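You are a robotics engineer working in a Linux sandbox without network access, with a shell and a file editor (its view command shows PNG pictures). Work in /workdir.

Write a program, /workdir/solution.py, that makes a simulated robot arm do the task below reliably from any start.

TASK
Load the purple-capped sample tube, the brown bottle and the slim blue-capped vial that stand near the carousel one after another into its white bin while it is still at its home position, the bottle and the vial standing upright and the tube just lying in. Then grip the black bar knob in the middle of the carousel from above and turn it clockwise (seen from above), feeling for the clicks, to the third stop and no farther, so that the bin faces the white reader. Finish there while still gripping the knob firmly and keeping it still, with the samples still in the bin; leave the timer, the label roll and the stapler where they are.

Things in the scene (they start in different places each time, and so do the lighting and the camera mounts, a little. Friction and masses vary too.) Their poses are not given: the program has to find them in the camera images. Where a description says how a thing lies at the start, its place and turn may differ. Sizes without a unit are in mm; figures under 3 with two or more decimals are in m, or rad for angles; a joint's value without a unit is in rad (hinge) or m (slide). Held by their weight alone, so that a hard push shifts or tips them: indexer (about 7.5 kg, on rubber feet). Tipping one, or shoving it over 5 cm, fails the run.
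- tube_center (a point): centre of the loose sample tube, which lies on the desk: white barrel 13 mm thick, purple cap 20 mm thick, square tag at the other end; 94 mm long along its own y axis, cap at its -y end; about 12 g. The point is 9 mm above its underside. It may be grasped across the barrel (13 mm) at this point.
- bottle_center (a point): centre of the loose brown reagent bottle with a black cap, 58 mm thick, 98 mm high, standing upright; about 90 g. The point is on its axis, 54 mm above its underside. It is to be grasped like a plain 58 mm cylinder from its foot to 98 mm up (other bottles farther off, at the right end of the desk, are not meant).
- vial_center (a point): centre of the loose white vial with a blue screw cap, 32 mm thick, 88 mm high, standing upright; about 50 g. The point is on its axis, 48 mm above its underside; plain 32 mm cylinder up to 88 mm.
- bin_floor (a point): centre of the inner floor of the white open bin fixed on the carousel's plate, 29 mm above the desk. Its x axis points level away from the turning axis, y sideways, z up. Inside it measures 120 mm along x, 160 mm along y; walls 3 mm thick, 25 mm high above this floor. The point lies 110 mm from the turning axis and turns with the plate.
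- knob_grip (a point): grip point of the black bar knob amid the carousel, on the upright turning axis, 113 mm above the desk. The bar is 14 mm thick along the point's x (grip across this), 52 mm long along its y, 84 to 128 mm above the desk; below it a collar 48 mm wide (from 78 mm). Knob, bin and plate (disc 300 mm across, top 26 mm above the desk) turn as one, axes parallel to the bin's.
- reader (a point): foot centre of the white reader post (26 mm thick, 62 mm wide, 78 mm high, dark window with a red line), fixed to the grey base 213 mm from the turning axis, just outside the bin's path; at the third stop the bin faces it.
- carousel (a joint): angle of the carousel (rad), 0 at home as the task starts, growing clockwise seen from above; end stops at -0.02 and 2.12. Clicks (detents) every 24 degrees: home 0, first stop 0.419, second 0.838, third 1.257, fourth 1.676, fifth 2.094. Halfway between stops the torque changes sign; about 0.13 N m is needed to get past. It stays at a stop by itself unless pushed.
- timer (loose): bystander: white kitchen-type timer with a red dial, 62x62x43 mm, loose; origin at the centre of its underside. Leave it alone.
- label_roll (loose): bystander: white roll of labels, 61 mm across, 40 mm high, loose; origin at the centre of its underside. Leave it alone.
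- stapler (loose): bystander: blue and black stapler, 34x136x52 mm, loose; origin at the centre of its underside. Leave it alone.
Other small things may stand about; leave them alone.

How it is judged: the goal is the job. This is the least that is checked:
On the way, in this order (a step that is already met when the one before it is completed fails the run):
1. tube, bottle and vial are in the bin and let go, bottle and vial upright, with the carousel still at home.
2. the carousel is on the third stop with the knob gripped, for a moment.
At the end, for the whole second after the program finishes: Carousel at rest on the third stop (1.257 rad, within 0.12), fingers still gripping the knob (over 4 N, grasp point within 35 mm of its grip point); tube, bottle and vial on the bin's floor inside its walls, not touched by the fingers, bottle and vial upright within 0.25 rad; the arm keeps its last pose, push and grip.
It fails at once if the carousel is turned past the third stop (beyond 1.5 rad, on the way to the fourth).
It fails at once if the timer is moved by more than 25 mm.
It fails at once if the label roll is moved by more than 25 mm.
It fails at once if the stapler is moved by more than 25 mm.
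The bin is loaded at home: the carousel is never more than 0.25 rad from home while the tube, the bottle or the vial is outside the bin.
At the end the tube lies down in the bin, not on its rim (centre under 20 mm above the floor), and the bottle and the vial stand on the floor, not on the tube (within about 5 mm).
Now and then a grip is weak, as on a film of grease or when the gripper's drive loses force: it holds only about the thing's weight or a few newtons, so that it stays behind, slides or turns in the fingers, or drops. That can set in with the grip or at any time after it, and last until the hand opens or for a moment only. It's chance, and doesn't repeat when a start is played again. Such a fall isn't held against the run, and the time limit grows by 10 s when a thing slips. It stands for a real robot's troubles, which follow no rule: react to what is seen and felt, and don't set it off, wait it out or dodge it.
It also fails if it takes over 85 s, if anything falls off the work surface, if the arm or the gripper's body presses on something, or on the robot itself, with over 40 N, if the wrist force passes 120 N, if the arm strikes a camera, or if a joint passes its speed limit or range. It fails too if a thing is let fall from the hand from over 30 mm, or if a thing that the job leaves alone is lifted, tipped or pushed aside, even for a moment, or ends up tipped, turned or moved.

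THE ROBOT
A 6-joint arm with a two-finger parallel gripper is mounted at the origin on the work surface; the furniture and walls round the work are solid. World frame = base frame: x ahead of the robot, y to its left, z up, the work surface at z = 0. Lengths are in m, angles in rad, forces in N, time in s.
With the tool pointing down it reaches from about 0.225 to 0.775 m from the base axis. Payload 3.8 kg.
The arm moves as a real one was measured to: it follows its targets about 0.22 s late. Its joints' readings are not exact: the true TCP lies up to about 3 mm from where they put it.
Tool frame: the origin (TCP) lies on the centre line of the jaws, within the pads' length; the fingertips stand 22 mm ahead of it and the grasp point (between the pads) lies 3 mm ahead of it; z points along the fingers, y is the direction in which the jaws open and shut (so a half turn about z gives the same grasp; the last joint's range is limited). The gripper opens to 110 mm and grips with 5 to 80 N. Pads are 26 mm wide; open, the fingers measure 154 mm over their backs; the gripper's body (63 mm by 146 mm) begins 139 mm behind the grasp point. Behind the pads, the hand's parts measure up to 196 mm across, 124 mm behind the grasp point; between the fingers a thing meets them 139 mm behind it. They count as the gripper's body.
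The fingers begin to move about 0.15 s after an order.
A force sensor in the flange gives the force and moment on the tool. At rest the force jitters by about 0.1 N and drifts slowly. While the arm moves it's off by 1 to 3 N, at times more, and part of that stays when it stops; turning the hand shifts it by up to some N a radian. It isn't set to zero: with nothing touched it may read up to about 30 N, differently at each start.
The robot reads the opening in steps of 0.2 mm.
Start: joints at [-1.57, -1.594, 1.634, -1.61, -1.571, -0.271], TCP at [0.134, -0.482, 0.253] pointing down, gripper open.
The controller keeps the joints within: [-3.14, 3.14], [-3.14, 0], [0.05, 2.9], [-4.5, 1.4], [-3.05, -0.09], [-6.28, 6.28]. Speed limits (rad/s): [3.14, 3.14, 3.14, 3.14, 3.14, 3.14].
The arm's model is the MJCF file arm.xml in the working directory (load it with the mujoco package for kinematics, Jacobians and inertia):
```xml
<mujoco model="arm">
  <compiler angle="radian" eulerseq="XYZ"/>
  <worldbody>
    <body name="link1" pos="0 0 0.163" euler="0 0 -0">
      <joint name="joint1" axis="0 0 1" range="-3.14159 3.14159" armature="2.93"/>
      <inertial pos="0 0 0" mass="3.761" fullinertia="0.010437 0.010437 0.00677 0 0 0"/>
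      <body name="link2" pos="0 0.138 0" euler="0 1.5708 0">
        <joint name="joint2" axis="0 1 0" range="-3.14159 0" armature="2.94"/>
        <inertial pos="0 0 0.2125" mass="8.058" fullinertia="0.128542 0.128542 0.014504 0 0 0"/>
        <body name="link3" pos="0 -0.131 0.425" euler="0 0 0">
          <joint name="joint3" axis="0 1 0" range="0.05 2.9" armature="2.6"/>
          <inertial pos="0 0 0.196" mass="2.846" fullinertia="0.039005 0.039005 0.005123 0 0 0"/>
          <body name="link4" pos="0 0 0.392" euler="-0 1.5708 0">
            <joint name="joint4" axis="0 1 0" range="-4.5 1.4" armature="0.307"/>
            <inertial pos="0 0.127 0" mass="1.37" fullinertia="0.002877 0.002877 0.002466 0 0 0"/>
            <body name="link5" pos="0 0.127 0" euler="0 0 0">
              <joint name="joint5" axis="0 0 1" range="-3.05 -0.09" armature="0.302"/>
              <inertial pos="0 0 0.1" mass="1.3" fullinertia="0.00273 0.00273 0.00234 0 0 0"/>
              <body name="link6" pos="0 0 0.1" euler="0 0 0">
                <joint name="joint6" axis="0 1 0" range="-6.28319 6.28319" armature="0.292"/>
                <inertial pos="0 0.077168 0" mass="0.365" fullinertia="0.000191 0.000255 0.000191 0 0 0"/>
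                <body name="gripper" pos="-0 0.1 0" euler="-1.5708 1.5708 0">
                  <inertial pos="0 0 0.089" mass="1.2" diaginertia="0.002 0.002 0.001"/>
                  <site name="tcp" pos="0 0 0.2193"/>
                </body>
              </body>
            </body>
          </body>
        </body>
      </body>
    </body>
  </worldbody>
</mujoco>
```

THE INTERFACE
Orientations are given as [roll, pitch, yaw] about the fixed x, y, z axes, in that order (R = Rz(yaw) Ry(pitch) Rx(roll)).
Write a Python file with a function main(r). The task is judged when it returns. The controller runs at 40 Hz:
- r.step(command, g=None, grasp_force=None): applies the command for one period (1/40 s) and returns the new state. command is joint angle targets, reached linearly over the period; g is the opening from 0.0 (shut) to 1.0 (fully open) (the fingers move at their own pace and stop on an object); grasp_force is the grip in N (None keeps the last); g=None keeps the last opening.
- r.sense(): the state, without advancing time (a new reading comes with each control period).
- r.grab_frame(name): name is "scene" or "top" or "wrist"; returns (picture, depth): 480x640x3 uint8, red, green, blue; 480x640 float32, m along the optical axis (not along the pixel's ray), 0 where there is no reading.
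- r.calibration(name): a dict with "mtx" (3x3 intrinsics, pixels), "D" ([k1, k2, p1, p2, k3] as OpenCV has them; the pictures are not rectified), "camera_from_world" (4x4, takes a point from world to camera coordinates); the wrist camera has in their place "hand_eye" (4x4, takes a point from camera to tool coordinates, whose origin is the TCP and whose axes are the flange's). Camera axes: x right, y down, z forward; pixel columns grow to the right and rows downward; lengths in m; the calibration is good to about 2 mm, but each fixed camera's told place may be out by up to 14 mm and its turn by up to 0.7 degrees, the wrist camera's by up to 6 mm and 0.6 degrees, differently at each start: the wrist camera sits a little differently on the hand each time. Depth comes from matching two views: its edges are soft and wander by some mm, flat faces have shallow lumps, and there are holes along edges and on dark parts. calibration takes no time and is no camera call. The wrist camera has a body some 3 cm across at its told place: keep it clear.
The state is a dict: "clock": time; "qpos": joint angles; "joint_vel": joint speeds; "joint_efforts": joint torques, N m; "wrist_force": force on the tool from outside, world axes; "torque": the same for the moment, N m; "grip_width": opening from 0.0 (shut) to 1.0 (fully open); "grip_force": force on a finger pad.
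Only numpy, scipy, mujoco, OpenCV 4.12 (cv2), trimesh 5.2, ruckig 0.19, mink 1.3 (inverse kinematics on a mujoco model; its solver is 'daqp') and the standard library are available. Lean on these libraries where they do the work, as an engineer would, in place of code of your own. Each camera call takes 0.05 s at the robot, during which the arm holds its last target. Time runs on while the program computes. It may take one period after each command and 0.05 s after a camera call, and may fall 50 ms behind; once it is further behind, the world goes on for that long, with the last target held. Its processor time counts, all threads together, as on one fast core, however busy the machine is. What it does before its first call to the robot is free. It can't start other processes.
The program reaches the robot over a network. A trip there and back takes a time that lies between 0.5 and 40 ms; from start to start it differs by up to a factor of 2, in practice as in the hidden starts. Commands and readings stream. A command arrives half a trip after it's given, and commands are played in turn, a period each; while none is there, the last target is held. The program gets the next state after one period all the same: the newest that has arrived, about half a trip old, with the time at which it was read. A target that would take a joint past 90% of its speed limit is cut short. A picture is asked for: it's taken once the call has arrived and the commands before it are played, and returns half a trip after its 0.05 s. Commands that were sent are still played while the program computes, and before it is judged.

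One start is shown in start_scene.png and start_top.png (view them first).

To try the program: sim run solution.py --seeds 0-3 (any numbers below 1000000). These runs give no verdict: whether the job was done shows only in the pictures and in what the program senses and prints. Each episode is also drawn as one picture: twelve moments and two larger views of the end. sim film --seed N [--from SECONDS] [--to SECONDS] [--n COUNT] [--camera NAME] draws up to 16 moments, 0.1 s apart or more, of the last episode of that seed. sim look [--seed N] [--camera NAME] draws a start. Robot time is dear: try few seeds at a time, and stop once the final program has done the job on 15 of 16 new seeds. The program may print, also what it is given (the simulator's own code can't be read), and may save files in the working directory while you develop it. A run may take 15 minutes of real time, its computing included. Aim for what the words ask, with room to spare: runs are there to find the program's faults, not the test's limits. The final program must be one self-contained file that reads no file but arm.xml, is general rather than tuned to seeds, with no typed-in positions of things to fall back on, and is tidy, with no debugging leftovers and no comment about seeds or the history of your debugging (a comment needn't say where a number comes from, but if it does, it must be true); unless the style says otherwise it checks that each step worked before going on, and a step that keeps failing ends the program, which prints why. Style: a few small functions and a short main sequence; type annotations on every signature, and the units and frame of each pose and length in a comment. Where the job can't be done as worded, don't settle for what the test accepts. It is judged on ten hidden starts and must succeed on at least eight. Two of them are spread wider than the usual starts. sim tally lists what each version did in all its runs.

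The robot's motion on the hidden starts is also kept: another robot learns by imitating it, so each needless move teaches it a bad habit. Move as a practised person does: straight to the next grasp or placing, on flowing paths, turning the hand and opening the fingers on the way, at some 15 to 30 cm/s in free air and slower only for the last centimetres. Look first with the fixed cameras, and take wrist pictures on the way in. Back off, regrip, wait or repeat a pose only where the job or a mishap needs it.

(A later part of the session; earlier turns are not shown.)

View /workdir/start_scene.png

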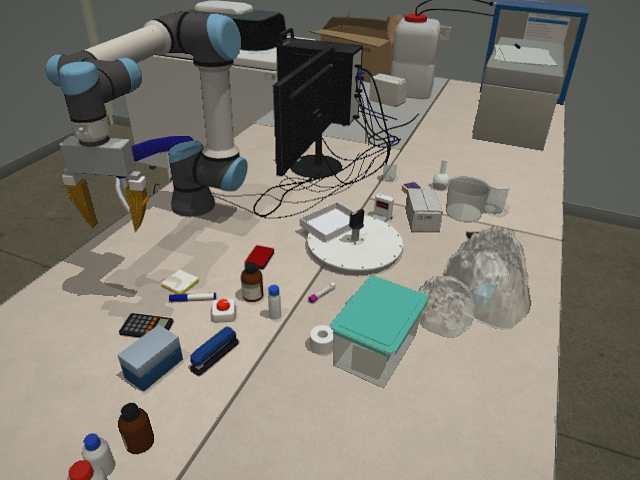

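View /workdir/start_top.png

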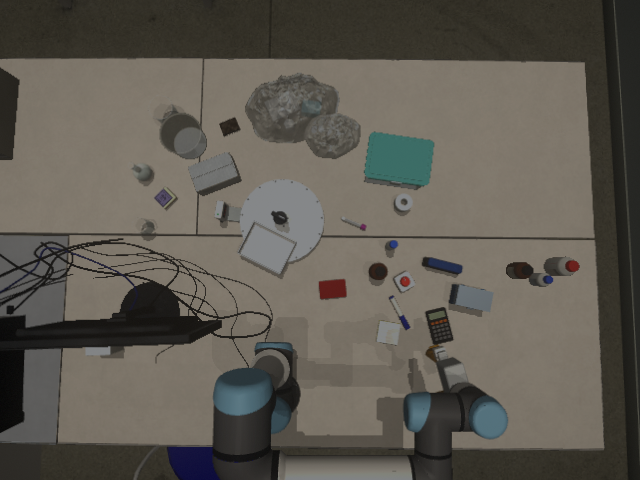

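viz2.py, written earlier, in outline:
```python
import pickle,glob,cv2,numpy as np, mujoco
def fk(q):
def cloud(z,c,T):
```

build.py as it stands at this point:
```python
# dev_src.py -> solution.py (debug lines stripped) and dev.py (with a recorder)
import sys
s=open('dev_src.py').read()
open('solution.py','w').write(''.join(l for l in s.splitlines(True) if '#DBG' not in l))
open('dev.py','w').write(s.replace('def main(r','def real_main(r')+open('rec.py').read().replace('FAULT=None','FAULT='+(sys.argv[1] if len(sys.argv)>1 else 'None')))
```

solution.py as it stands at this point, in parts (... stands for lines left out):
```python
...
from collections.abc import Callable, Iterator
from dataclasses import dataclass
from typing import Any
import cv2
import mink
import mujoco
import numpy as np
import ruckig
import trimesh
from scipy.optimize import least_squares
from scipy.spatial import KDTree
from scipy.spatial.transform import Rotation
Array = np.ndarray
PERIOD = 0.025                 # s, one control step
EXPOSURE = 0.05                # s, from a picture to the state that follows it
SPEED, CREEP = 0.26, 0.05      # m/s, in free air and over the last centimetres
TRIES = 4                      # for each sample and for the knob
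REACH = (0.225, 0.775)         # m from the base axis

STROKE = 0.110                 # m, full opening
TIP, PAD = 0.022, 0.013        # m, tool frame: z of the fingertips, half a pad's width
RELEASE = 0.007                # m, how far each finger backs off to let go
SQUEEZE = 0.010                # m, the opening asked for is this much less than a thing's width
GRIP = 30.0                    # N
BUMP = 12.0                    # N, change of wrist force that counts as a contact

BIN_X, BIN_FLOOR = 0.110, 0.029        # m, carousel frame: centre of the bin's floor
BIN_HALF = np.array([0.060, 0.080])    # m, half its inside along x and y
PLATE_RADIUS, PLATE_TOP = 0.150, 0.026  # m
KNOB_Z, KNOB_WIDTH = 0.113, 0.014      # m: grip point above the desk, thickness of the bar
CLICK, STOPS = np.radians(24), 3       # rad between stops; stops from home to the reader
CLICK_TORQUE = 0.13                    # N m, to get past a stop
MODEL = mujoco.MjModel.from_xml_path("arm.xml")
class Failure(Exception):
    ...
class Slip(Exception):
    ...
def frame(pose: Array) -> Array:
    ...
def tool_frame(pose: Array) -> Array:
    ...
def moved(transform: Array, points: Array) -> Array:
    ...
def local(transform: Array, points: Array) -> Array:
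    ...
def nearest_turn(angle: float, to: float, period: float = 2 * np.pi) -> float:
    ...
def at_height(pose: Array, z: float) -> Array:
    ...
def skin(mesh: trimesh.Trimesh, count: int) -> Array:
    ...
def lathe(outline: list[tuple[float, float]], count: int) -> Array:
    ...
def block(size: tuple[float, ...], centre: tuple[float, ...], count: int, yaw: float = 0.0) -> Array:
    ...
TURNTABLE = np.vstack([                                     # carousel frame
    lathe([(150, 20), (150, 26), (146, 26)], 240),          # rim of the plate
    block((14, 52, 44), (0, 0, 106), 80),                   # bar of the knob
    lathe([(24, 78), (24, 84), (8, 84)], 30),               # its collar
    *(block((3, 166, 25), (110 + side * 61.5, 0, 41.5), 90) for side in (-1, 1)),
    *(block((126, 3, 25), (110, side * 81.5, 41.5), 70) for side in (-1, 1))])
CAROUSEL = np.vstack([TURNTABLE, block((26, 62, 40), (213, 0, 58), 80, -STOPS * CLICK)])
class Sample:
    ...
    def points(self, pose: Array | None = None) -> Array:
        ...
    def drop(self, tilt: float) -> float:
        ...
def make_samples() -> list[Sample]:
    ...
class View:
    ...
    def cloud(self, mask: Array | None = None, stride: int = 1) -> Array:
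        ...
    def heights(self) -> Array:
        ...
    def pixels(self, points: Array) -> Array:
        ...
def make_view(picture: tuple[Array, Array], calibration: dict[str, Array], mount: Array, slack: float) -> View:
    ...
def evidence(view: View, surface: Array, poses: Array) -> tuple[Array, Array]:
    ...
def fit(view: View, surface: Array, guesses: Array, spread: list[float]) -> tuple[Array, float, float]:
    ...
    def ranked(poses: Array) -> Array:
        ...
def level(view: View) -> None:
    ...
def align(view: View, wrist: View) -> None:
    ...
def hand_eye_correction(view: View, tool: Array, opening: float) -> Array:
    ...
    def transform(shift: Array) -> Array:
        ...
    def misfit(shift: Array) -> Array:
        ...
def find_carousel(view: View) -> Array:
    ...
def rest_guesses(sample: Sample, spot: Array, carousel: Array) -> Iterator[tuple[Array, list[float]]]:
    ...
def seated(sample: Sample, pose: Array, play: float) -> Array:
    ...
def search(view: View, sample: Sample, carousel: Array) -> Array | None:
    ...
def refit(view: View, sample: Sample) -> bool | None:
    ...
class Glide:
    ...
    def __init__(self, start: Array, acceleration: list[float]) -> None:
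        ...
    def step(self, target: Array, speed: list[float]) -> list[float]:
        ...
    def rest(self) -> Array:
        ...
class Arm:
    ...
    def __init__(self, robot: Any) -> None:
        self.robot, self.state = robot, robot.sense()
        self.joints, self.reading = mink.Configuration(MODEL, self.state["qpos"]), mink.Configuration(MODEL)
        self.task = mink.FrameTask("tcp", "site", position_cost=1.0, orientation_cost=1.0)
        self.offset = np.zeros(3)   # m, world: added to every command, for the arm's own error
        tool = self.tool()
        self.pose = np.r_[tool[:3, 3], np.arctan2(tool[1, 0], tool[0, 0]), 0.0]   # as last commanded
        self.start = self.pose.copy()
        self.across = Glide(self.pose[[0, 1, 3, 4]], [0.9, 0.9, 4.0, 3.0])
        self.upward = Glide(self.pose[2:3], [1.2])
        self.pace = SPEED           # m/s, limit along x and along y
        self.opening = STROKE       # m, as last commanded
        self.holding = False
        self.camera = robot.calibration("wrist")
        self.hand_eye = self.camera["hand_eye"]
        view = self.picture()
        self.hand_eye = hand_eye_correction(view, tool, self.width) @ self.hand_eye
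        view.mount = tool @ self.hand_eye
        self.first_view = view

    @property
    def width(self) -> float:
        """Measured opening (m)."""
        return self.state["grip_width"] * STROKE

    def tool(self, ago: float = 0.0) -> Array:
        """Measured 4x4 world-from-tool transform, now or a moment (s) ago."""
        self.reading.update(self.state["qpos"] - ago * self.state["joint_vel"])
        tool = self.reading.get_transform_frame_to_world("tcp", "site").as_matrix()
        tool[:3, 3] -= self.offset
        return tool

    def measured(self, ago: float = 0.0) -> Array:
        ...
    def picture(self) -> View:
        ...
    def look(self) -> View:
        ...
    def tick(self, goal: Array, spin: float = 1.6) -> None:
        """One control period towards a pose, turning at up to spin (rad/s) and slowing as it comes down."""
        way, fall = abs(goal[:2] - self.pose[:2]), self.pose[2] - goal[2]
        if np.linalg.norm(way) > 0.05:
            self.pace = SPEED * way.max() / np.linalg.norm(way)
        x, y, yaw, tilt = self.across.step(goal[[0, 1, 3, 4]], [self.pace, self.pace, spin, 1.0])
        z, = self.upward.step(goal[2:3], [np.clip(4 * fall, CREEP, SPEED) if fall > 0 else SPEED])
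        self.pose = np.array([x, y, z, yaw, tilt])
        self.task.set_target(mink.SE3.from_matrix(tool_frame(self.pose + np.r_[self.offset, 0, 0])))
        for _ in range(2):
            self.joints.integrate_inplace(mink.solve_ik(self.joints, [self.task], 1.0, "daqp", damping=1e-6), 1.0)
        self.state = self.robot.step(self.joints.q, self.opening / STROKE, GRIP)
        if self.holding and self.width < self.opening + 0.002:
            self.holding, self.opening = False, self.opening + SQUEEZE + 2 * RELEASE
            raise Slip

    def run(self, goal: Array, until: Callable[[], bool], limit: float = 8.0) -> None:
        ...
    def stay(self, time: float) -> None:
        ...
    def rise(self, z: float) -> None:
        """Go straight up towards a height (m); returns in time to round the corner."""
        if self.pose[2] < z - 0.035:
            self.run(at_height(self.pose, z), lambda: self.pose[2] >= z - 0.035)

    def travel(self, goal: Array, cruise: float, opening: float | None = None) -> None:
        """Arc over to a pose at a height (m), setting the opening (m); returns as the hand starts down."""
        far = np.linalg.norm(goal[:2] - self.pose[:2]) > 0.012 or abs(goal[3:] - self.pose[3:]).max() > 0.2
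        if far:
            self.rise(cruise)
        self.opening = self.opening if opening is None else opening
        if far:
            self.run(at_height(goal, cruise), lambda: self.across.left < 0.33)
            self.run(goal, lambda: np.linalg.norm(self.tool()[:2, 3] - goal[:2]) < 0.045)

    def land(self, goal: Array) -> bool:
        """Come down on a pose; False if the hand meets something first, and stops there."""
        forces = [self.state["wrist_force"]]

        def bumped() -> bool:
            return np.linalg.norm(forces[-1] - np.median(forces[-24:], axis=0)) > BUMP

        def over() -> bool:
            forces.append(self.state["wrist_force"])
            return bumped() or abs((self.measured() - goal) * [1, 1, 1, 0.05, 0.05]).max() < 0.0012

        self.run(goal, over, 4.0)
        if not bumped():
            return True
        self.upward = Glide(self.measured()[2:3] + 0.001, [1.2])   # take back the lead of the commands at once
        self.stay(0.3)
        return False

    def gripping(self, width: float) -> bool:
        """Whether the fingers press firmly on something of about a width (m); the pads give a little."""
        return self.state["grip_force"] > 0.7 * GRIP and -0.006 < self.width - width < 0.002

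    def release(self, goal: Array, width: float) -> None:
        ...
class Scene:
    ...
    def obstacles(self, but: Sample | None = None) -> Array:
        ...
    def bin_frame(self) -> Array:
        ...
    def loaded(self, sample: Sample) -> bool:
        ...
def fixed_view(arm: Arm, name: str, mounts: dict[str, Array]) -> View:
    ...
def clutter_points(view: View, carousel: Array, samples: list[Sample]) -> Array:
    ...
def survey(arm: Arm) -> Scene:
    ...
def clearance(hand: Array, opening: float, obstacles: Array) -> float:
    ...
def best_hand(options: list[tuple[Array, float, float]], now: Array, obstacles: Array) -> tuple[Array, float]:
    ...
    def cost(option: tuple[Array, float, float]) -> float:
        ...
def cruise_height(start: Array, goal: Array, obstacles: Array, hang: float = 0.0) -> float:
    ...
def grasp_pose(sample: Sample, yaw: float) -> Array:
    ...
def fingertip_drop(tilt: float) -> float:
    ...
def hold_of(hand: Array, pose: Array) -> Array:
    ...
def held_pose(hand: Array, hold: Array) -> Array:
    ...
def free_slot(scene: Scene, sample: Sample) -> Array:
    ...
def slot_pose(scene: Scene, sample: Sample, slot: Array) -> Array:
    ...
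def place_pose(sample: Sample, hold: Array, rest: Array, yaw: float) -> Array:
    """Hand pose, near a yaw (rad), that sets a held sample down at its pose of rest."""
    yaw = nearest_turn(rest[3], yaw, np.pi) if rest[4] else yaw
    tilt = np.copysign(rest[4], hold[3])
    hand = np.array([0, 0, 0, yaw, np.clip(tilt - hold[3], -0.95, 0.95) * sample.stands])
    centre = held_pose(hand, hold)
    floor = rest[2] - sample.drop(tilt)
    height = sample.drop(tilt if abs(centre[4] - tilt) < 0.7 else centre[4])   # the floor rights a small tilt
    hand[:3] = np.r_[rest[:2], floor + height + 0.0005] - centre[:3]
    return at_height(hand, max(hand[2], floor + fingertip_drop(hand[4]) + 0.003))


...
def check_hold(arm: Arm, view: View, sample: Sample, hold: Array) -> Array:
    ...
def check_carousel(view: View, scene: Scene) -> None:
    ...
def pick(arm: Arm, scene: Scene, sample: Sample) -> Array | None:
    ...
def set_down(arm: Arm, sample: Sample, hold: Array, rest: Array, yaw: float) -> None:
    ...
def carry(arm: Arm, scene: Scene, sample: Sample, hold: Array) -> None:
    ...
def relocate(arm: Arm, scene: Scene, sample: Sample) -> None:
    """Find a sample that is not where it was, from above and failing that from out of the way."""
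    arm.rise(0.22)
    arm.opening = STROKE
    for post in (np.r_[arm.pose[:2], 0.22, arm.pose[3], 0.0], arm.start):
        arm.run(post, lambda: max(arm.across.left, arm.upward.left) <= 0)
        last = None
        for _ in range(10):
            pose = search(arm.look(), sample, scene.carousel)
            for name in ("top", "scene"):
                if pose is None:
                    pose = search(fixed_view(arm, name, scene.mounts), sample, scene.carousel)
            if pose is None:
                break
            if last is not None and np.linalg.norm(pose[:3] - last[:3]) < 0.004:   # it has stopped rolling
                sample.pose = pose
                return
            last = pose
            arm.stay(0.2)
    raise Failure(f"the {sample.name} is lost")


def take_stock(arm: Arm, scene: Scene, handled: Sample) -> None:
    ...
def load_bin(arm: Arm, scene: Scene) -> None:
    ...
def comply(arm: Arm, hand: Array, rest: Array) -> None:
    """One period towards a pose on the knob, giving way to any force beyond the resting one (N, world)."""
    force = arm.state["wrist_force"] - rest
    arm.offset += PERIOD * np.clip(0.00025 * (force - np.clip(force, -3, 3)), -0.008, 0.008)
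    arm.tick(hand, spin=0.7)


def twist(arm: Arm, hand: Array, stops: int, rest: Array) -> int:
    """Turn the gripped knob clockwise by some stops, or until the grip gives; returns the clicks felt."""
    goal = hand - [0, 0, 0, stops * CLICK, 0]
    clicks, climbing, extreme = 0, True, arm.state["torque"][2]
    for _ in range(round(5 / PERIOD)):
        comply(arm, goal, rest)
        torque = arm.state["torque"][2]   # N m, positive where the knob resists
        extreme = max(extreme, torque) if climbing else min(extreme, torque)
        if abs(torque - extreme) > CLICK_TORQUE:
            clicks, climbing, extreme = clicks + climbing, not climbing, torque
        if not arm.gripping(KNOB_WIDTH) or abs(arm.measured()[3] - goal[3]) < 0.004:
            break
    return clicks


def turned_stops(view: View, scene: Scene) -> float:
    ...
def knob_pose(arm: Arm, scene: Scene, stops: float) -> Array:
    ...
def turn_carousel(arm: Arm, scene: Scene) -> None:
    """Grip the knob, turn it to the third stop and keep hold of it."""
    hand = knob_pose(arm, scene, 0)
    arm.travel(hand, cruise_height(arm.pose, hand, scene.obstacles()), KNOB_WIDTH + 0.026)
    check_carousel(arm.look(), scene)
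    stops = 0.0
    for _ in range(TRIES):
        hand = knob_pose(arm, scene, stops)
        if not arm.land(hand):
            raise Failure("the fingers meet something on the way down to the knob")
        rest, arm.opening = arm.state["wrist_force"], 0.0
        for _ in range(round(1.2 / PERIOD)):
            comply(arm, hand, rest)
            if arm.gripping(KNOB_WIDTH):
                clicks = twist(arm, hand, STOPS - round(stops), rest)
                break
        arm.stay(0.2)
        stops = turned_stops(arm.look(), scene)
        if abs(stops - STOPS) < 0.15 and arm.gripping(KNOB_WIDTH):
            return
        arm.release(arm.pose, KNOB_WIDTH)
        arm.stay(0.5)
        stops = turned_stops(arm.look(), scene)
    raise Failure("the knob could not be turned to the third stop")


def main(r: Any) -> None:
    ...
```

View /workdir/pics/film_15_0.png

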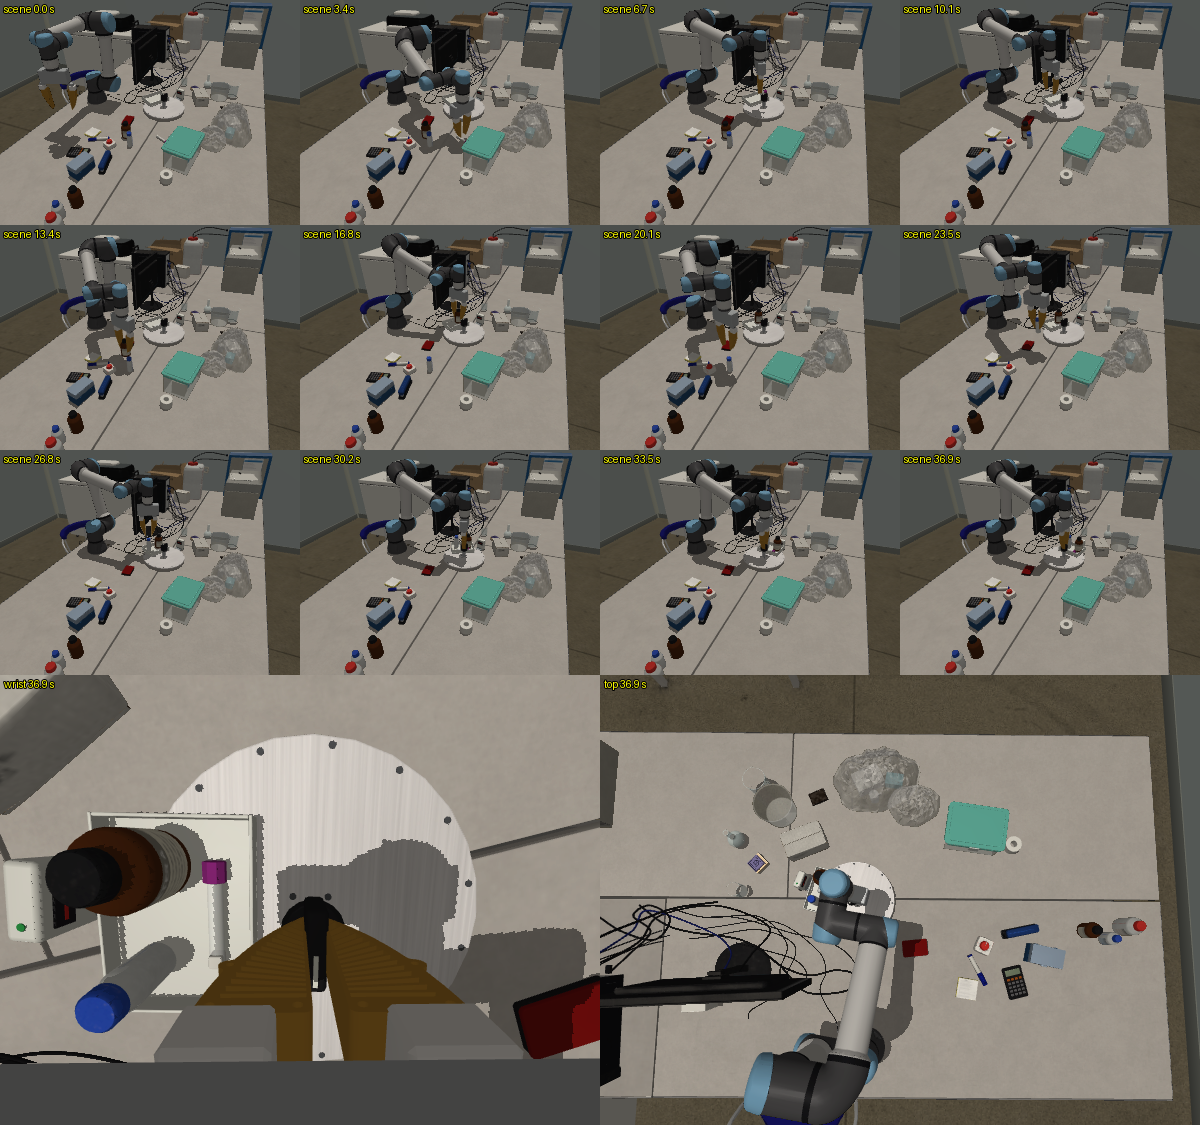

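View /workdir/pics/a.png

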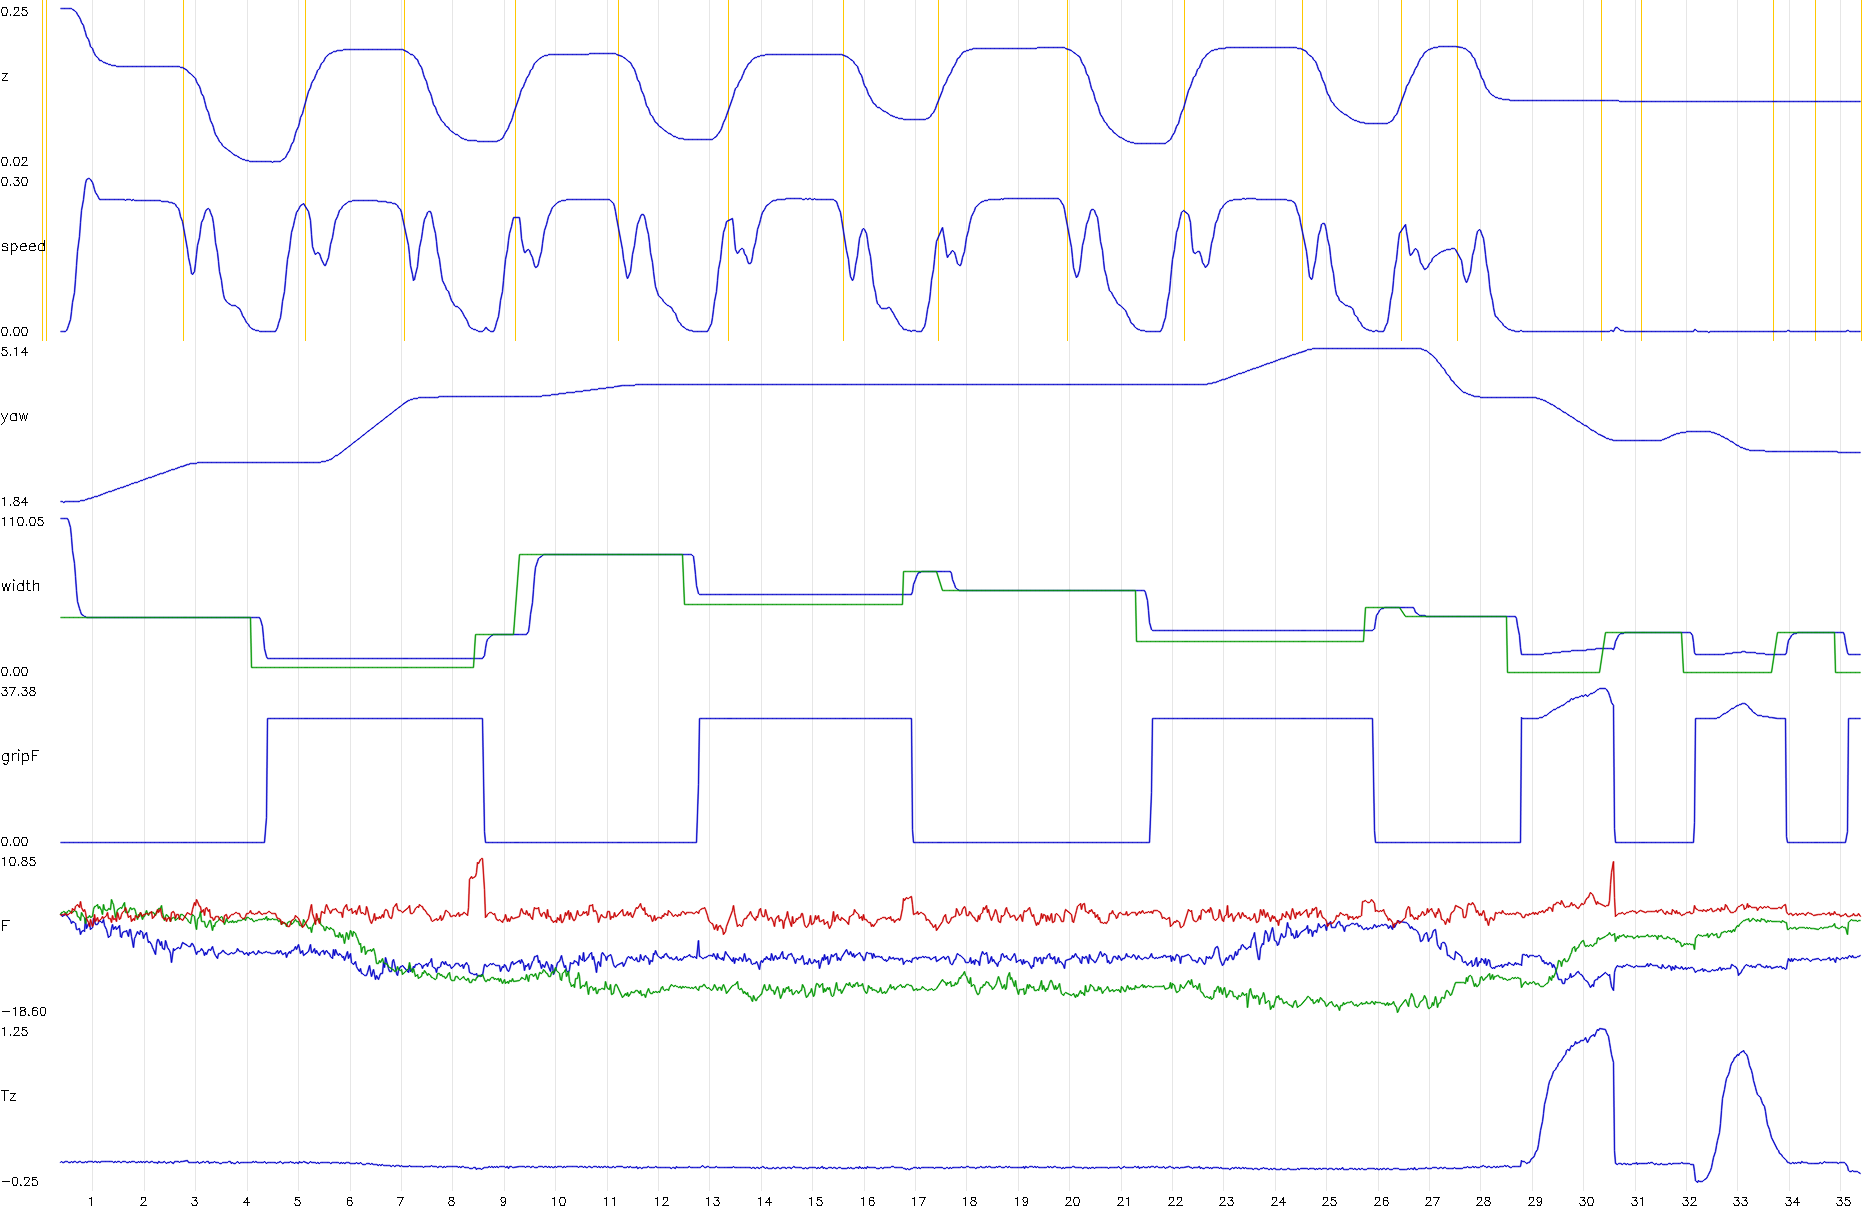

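```bash
cd /workdir; cat > t4.py <<'E'
import pickle,glob,numpy as np
from viz2 import fk
np.set_printoptions(suppress=True,precision=2,linewidth=200)
for f in sorted(glob.glob('data/m*.pkl'))+sorted(glob.glob('data/r*.pkl'))[-1:]:
    L=[l[-1] for l in pickle.load(open(f,'rb'))['log']]; print(f)
    for s in L[:1080 if 'r1' in f else 500:40]:
        T=fk(s['qpos']); print('  ',round(np.arctan2(T[1,0],T[0,0]),2),s['wrist_force'],T[:3,:3].T@s['wrist_force'],s['torque'])
E
python t4.py
```

```text
data/m1799220746.977.pkl
   1.84 [-0.26 -1.97 -7.26] [-1.82 -0.78  7.26] [-0.    0.11 -0.03]
   2.26 [-0.86 -2.14 -8.24] [-1.11 -2.02  8.24] [-0.08  0.15 -0.01]
   3.13 [-0.91  0.71 -7.58] [0.91 0.7  7.58] [-0.09 -0.05  0.02]
   3.09 [-0.93  0.73 -7.06] [0.96 0.69 7.06] [-0.11  0.    0.02]
   1.7 [ 0.   -1.93 -7.36] [-1.91 -0.23  7.36] [ 0.02  0.1  -0.04]
   1.57 [-0.6  -2.69 -7.65] [-2.69 -0.6   7.65] [-0.02  0.09 -0.03]
   1.57 [ 1.97 -2.58 -5.97] [-2.58  1.97  5.97] [-0.06  0.09 -0.05]
   1.57 [-0.52 -2.92 -7.13] [-2.92 -0.52  7.13] [ 0.05  0.12 -0.04]
   1.92 [-0.65 -2.33 -6.75] [-1.97 -1.41  6.75] [ 0.02  0.14 -0.02]
   3.13 [-0.79  0.66 -6.75] [0.8  0.65 6.75] [-0.12 -0.01  0.01]
   -3.14 [-0.43  2.46 -7.44] [0.43 2.45 7.44] [ 0.05 -0.09  0.01]
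   3.14 [-0.42  0.7  -8.23] [0.42 0.7  8.23] [-0.2   0.07  0.01]
   3.14 [-0.64  0.16 -8.24] [0.64 0.16 8.24] [-0.11  0.    0.02]
data/m1799220827.399.pkl
   1.84 [-2.62  6.99  0.83] [ 7.44 -0.65 -0.83] [0.19 0.06 0.19]
   2.25 [-4.36  5.24  2.08] [ 6.82 -0.11 -2.08] [0.18 0.2  0.26]
   3.13 [-8.    4.99  1.17] [ 8.06  4.91 -1.17] [0.2  0.19 0.35]
   3.1 [-9.07  4.68  1.1 ] [ 9.27  4.27 -1.1 ] [0.17 0.24 0.36]
   1.7 [-2.6   6.08  1.1 ] [ 6.36 -1.78 -1.1 ] [0.17 0.04 0.14]
   1.57 [-2.14  5.76  1.43] [ 5.76 -2.14 -1.43] [0.1  0.01 0.12]
   1.57 [-0.66  4.24  0.6 ] [ 4.24 -0.66 -0.6 ] [0.04 0.01 0.13]
   1.57 [-1.38  5.69  1.02] [ 5.69 -1.38 -1.02] [0.17 0.03 0.12]
   1.91 [-3.65  8.04  1.39] [ 8.8  -0.8  -1.39] [0.24 0.1  0.2 ]
   3.13 [-8.88  5.79  1.39] [ 8.95  5.69 -1.39] [0.2  0.23 0.38]
   -3.14 [-7.1   6.06  1.13] [ 7.1   6.06 -1.13] [0.35 0.13 0.36]
   3.14 [-9.    5.02  1.44] [ 9.    5.02 -1.44] [0.1  0.3  0.36]
   3.14 [-8.62  4.14 -0.13] [8.62 4.14 0.13] [0.19 0.24 0.36]
data/r1799222046.128.pkl
   1.84 [ 2.76  4.52 -8.45] [3.61 3.87 8.45] [ 0.17 -0.18 -0.06]
   2.08 [ 0.1   7.34 -9.97] [6.37 3.64 9.97] [ 0.21 -0.09 -0.04]
   2.46 [-3.73  4.88 -9.06] [5.97 1.45 9.06] [ 0.2   0.04 -0.06]
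   2.69 [-4.57  3.45 -8.73] [5.61 1.12 8.73] [ 0.2   0.09 -0.06]
   2.69 [-4.4   3.58 -7.89] [5.52 1.31 7.89] [ 0.21  0.14 -0.06]
   2.72 [-4.18  1.49 -7.09] [ 4.42 -0.37  7.08] [-0.01  0.01 -0.06]
   -2.78 [-8.93 -4.81 -8.99] [10.05 -1.31  8.99] [-0.02  0.27 -0.07]
   -2.2 [-7.08 -7.56 -9.8 ] [10.27  1.31  9.81] [-0.17  0.3  -0.1 ]
   -2.19 [-6.74 -7.81 -3.64] [10.28  0.92  3.63] [-0.14  0.24 -0.1 ]
   -2.18 [-5.99 -6.49 -8.03] [8.75 1.22 8.03] [ 0.01  0.27 -0.09]
   -2.04 [-4.51 -9.2  -6.78] [10.25 -0.16  6.78] [-0.21  0.26 -0.1 ]
   -1.93 [ -5.49 -10.54  -8.24] [11.8   1.4   8.24] [-0.28  0.23 -0.1 ]
   -1.93 [-2.09 -9.92 -8.14] [10.01 -1.55  8.14] [-0.37 -0.44 -0.11]
   -1.93 [ -6.56 -11.01  -9.  ] [12.62  2.24  9.01] [-0.48  0.26 -0.11]
   -1.93 [ -6.63 -10.67 -10.68] [12.32  2.43 10.68] [-0.29  0.25 -0.11]
   -1.93 [-5.19 -8.97 -8.77] [10.23  1.7   8.76] [-0.22  0.24 -0.11]
   -1.93 [-5.59 -9.4  -6.52] [10.77  1.91  6.52] [-0.18  0.26 -0.11]
   -1.93 [-6.42 -8.49 -8.67] [10.22  3.01  8.67] [-0.11  0.26 -0.1 ]
   -1.93 [-6.04 -9.78 -8.86] [11.28  2.2   8.86] [-0.25  0.24 -0.1 ]
   -1.93 [ -4.57 -11.32  -8.31] [12.21  0.27  8.31] [-0.42  0.26 -0.1 ]
   -1.93 [-4.72 -9.62 -7.92] [10.67  1.01  7.92] [-0.27  0.26 -0.11]
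   -1.93 [ -4.95 -10.22  -9.67] [11.31  1.01  9.67] [-0.27  0.26 -0.1 ]
   -1.74 [ -5.89 -11.04  -9.73] [11.88  3.93  9.73] [-0.34  0.23 -0.11]
   -1.35 [ -1.4  -12.32  -8.9 ] [11.72  4.03  8.9 ] [-0.42  0.11 -0.12]
   -1.15 [  0.71 -12.79  -8.11] [11.95  4.62  8.11] [-0.43  0.05 -0.13]
   -1.15 [ -0.07 -12.43 -10.  ] [11.31  5.17 10.  ] [-0.42  0.07 -0.12]
   -1.72 [ -5.12 -10.06  -9.26] [10.71  3.57  9.26] [-0.33  0.23 -0.12]
```

```bash
cd /workdir; cat > ed.py <<'E'
s=open('dev_src.py').read()
def rep(a,b):
    global s
    assert s.count(a)==1,(s.count(a),a)
    s=s.replace(a,b)
def between(a,b,new):
    global s
    i=s.index(a); j=s.index(b,i); s=s[:i]+new+s[j:]
def save(): open('dev_src.py','w').write(s)
E
python - <<'E'
from ed import *
rep("GRIP = 30.0                    # N","GRIP, KNOB_GRIP = 30.0, 70.0   # N\nCORNER = 0.05                  # m below the cruising height at which a path starts to bend")
rep("        self.holding = False\n","        self.grip = GRIP            # N, as last commanded\n        self.holding = False\n")
rep("self.opening / STROKE, GRIP)","self.opening / STROKE, self.grip)")
rep("> 0.7 * GRIP and","> 0.7 * self.grip and")
rep('''    def tool(self, ago''','''    @property
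    def force(self) -> Array:
        """Measured force (N) in the tool frame, where the sensor's offset changes least."""
        return self.state["wrist_force"] @ self.tool()[:3, :3]

    def tool(self, ago''')
rep('forces = [self.state["wrist_force"]]','forces = [self.force]')
rep('forces.append(self.state["wrist_force"])','forces.append(self.force)')
rep('''        z, = self.upward.step(goal[2:3], [np.clip(4 * fall, CREEP, SPEED) if fall > 0 else SPEED])
''','''        rate = 4.0 if self.across.left < 0.7 else 1.5 / self.across.left   # 1/s: a long way down is a slope
        z, = self.upward.step(goal[2:3], [np.clip(rate * fall, CREEP, SPEED) if fall > 0 else SPEED])
''')
rep("z - 0.035:","z - CORNER:"); rep("z - 0.035)","z - CORNER)")
between("        far = np.linalg.norm(goal[:2]","    def land(",'''        far = np.linalg.norm(goal[:2] - self.pose[:2]) > 0.012 or abs(goal[3:] - self.pose[3:]).max() > 0.2
        if far:
            self.rise(cruise)
            self.run(at_height(goal, cruise), lambda: self.pose[2] > cruise - 0.002)
        self.opening = self.opening if opening is None else opening
        if far:
            self.run(at_height(goal, cruise), lambda: self.across.left < 0.43)
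            self.run(goal, lambda: np.linalg.norm(self.tool()[:2, 3] - goal[:2]) < 0.055)

''')
rep("floor + height + 0.0005","floor + height + 0.001")
rep('''(N, world)."""
    force = arm.state["wrist_force"] - rest
    arm.offset += PERIOD * np.clip(0.00025 * (force - np.clip(force, -3, 3)), -0.008, 0.008)
    arm.tick(hand, spin=0.7)''','''(N, tool frame)."""
    force = arm.force - rest
    excess = arm.tool()[:3, :3] @ (force - np.clip(force, -5, 5))
    arm.offset += PERIOD * np.clip(0.00015 * excess, -0.008, 0.008)
    arm.tick(hand, spin=0.42)''')
rep('''rest, arm.opening = arm.state["wrist_force"], 0.0''','''rest, arm.opening, arm.grip = arm.force, 0.0, KNOB_GRIP''')
between('        print(f"  tw ','        extreme = max','')
rep("if not arm.gripping(KNOB_WIDTH) or abs","if abs")
rep("arm.stay(0.2)\n        stops","arm.stay(0.8)\n        stops")
save()
E
python build.py; sim run dev.py --seeds 2; python plot.py
```

View /workdir/pics/a.png

```text
seed 2: ran (35.14 s, 0.18 s of it while the program computed)
  peaks (forces smoothed over 0.04 s; joint_speed as a share of its limit): {'wrist_N': 10.83, 'joint_speed': 0.56}
  printed:
      tube [ 0.612 -0.232  0.009  3.868  1.571]
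      bottle [ 0.474 -0.5    0.054  0.     0.   ]
      vial [ 0.45  -0.229  0.048  0.     0.   ]
    0.1 tube
      hand [ 0.612 -0.232  0.025  0.727 -0.   ] open 0.031 gap 0.009
      refit tube [ 5.3  6.6 -0.6 56.5  0. ] 0.59 0.00
      grip 0.0100 24.3
      hand [ 0.492 -0.011  0.055  0.962  0.   ] open 0.027 gap 0.006
      hold [ -2.4   0.1   5.8 -58.5] 0.40 0.00
    the tube shifted as it was lifted
      hold [ -2.7  -0.4   5.9 -61. ] 0.39 0.00
      refit tube [ 0.8  0.6 -0.   3.   0. ] 0.69 0.00
    7.2 tube
      hand [ 0.619 -0.225  0.025  0.786 -0.   ] open 0.039 gap 0.004
      refit tube [  0.3  -0.3   0.  -10.6   0. ] 0.70 0.00
      grip 0.0081 30.1
      hand [ 0.492 -0.011  0.055  0.962  0.   ] open 0.027 gap 0.006
      hold [ -0.6   0.4  -0.3 -11.7] 0.40 0.00
      carousel [2.  9.5 0.  6.8 0. ] 0.23 0.07
      hold [  0.5  -0.3  -0.3 -10.2] 0.39 0.00
      refit tube [-0.7 -0.8  1.1  7.4  0. ] 0.70 0.00
    12.0 bottle
      hand [ 0.474 -0.5    0.057  0.969  0.   ] open 0.084 gap 0.044
      refit bottle [ 3.8 -0.1  1.   0.   0. ] 0.59 0.00
      grip 0.0551 31.4
      hand [0.475 0.06  0.087 0.707 0.   ] open 0.072 gap 0.013
      hold [ 2.8  0.9  0.3 -6.4] 0.42 0.00
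      carousel [ 1.3 -1.9  0.   8.2  0. ] 0.28 0.07
      hold [  2.6   0.9   0.4 -15.1] 0.43 0.00
      refit tube [-0.5  0.6  0.8 22.6  0. ] 0.53 0.00
      refit bottle [3.  1.1 1.4 0.  0. ] 0.52 0.00
    20.5 vial
      hand [ 0.45  -0.229  0.051  0.707  0.   ] open 0.058 gap 0.020
      refit vial [5.9 1.1 0.5 0.  0. ] 0.66 0.01
      grip 0.0289 30.7
      hand [ 0.425 -0.012  0.081 -0.34   0.   ] open 0.046 gap 0.012
      hold [ 1.6  0.9  1.1 35.3] 0.34 0.01
      carousel [  0.   -0.    0.  -22.8   0. ] 0.19 0.07
      hold [ 1.3  0.5  1.3 52.5] 0.35 0.01
      refit tube [ 1.1 -0.6  1.6 -1.2  0. ] 0.38 0.00
      refit bottle [-1.3  2.   0.4  0.   0. ] 0.21 0.00
      refit vial [ 2.8 -1.7  1.8  0.   0. ] 0.62 0.01
      carousel [ 0.6 -0.3  0.  17.2  0. ] 0.24 0.11
      clicks 2
      turned [-1.4000e+00  6.0000e-01  0.0000e+00 -1.2578e+03  0.0000e+00] 0.29 0.07
    done: the bin is loaded and faces the reader
    data/r1799222321.415.pkl
seed 2 drawn, picture: /workdir/pics/film_16_2.png
1 run
```

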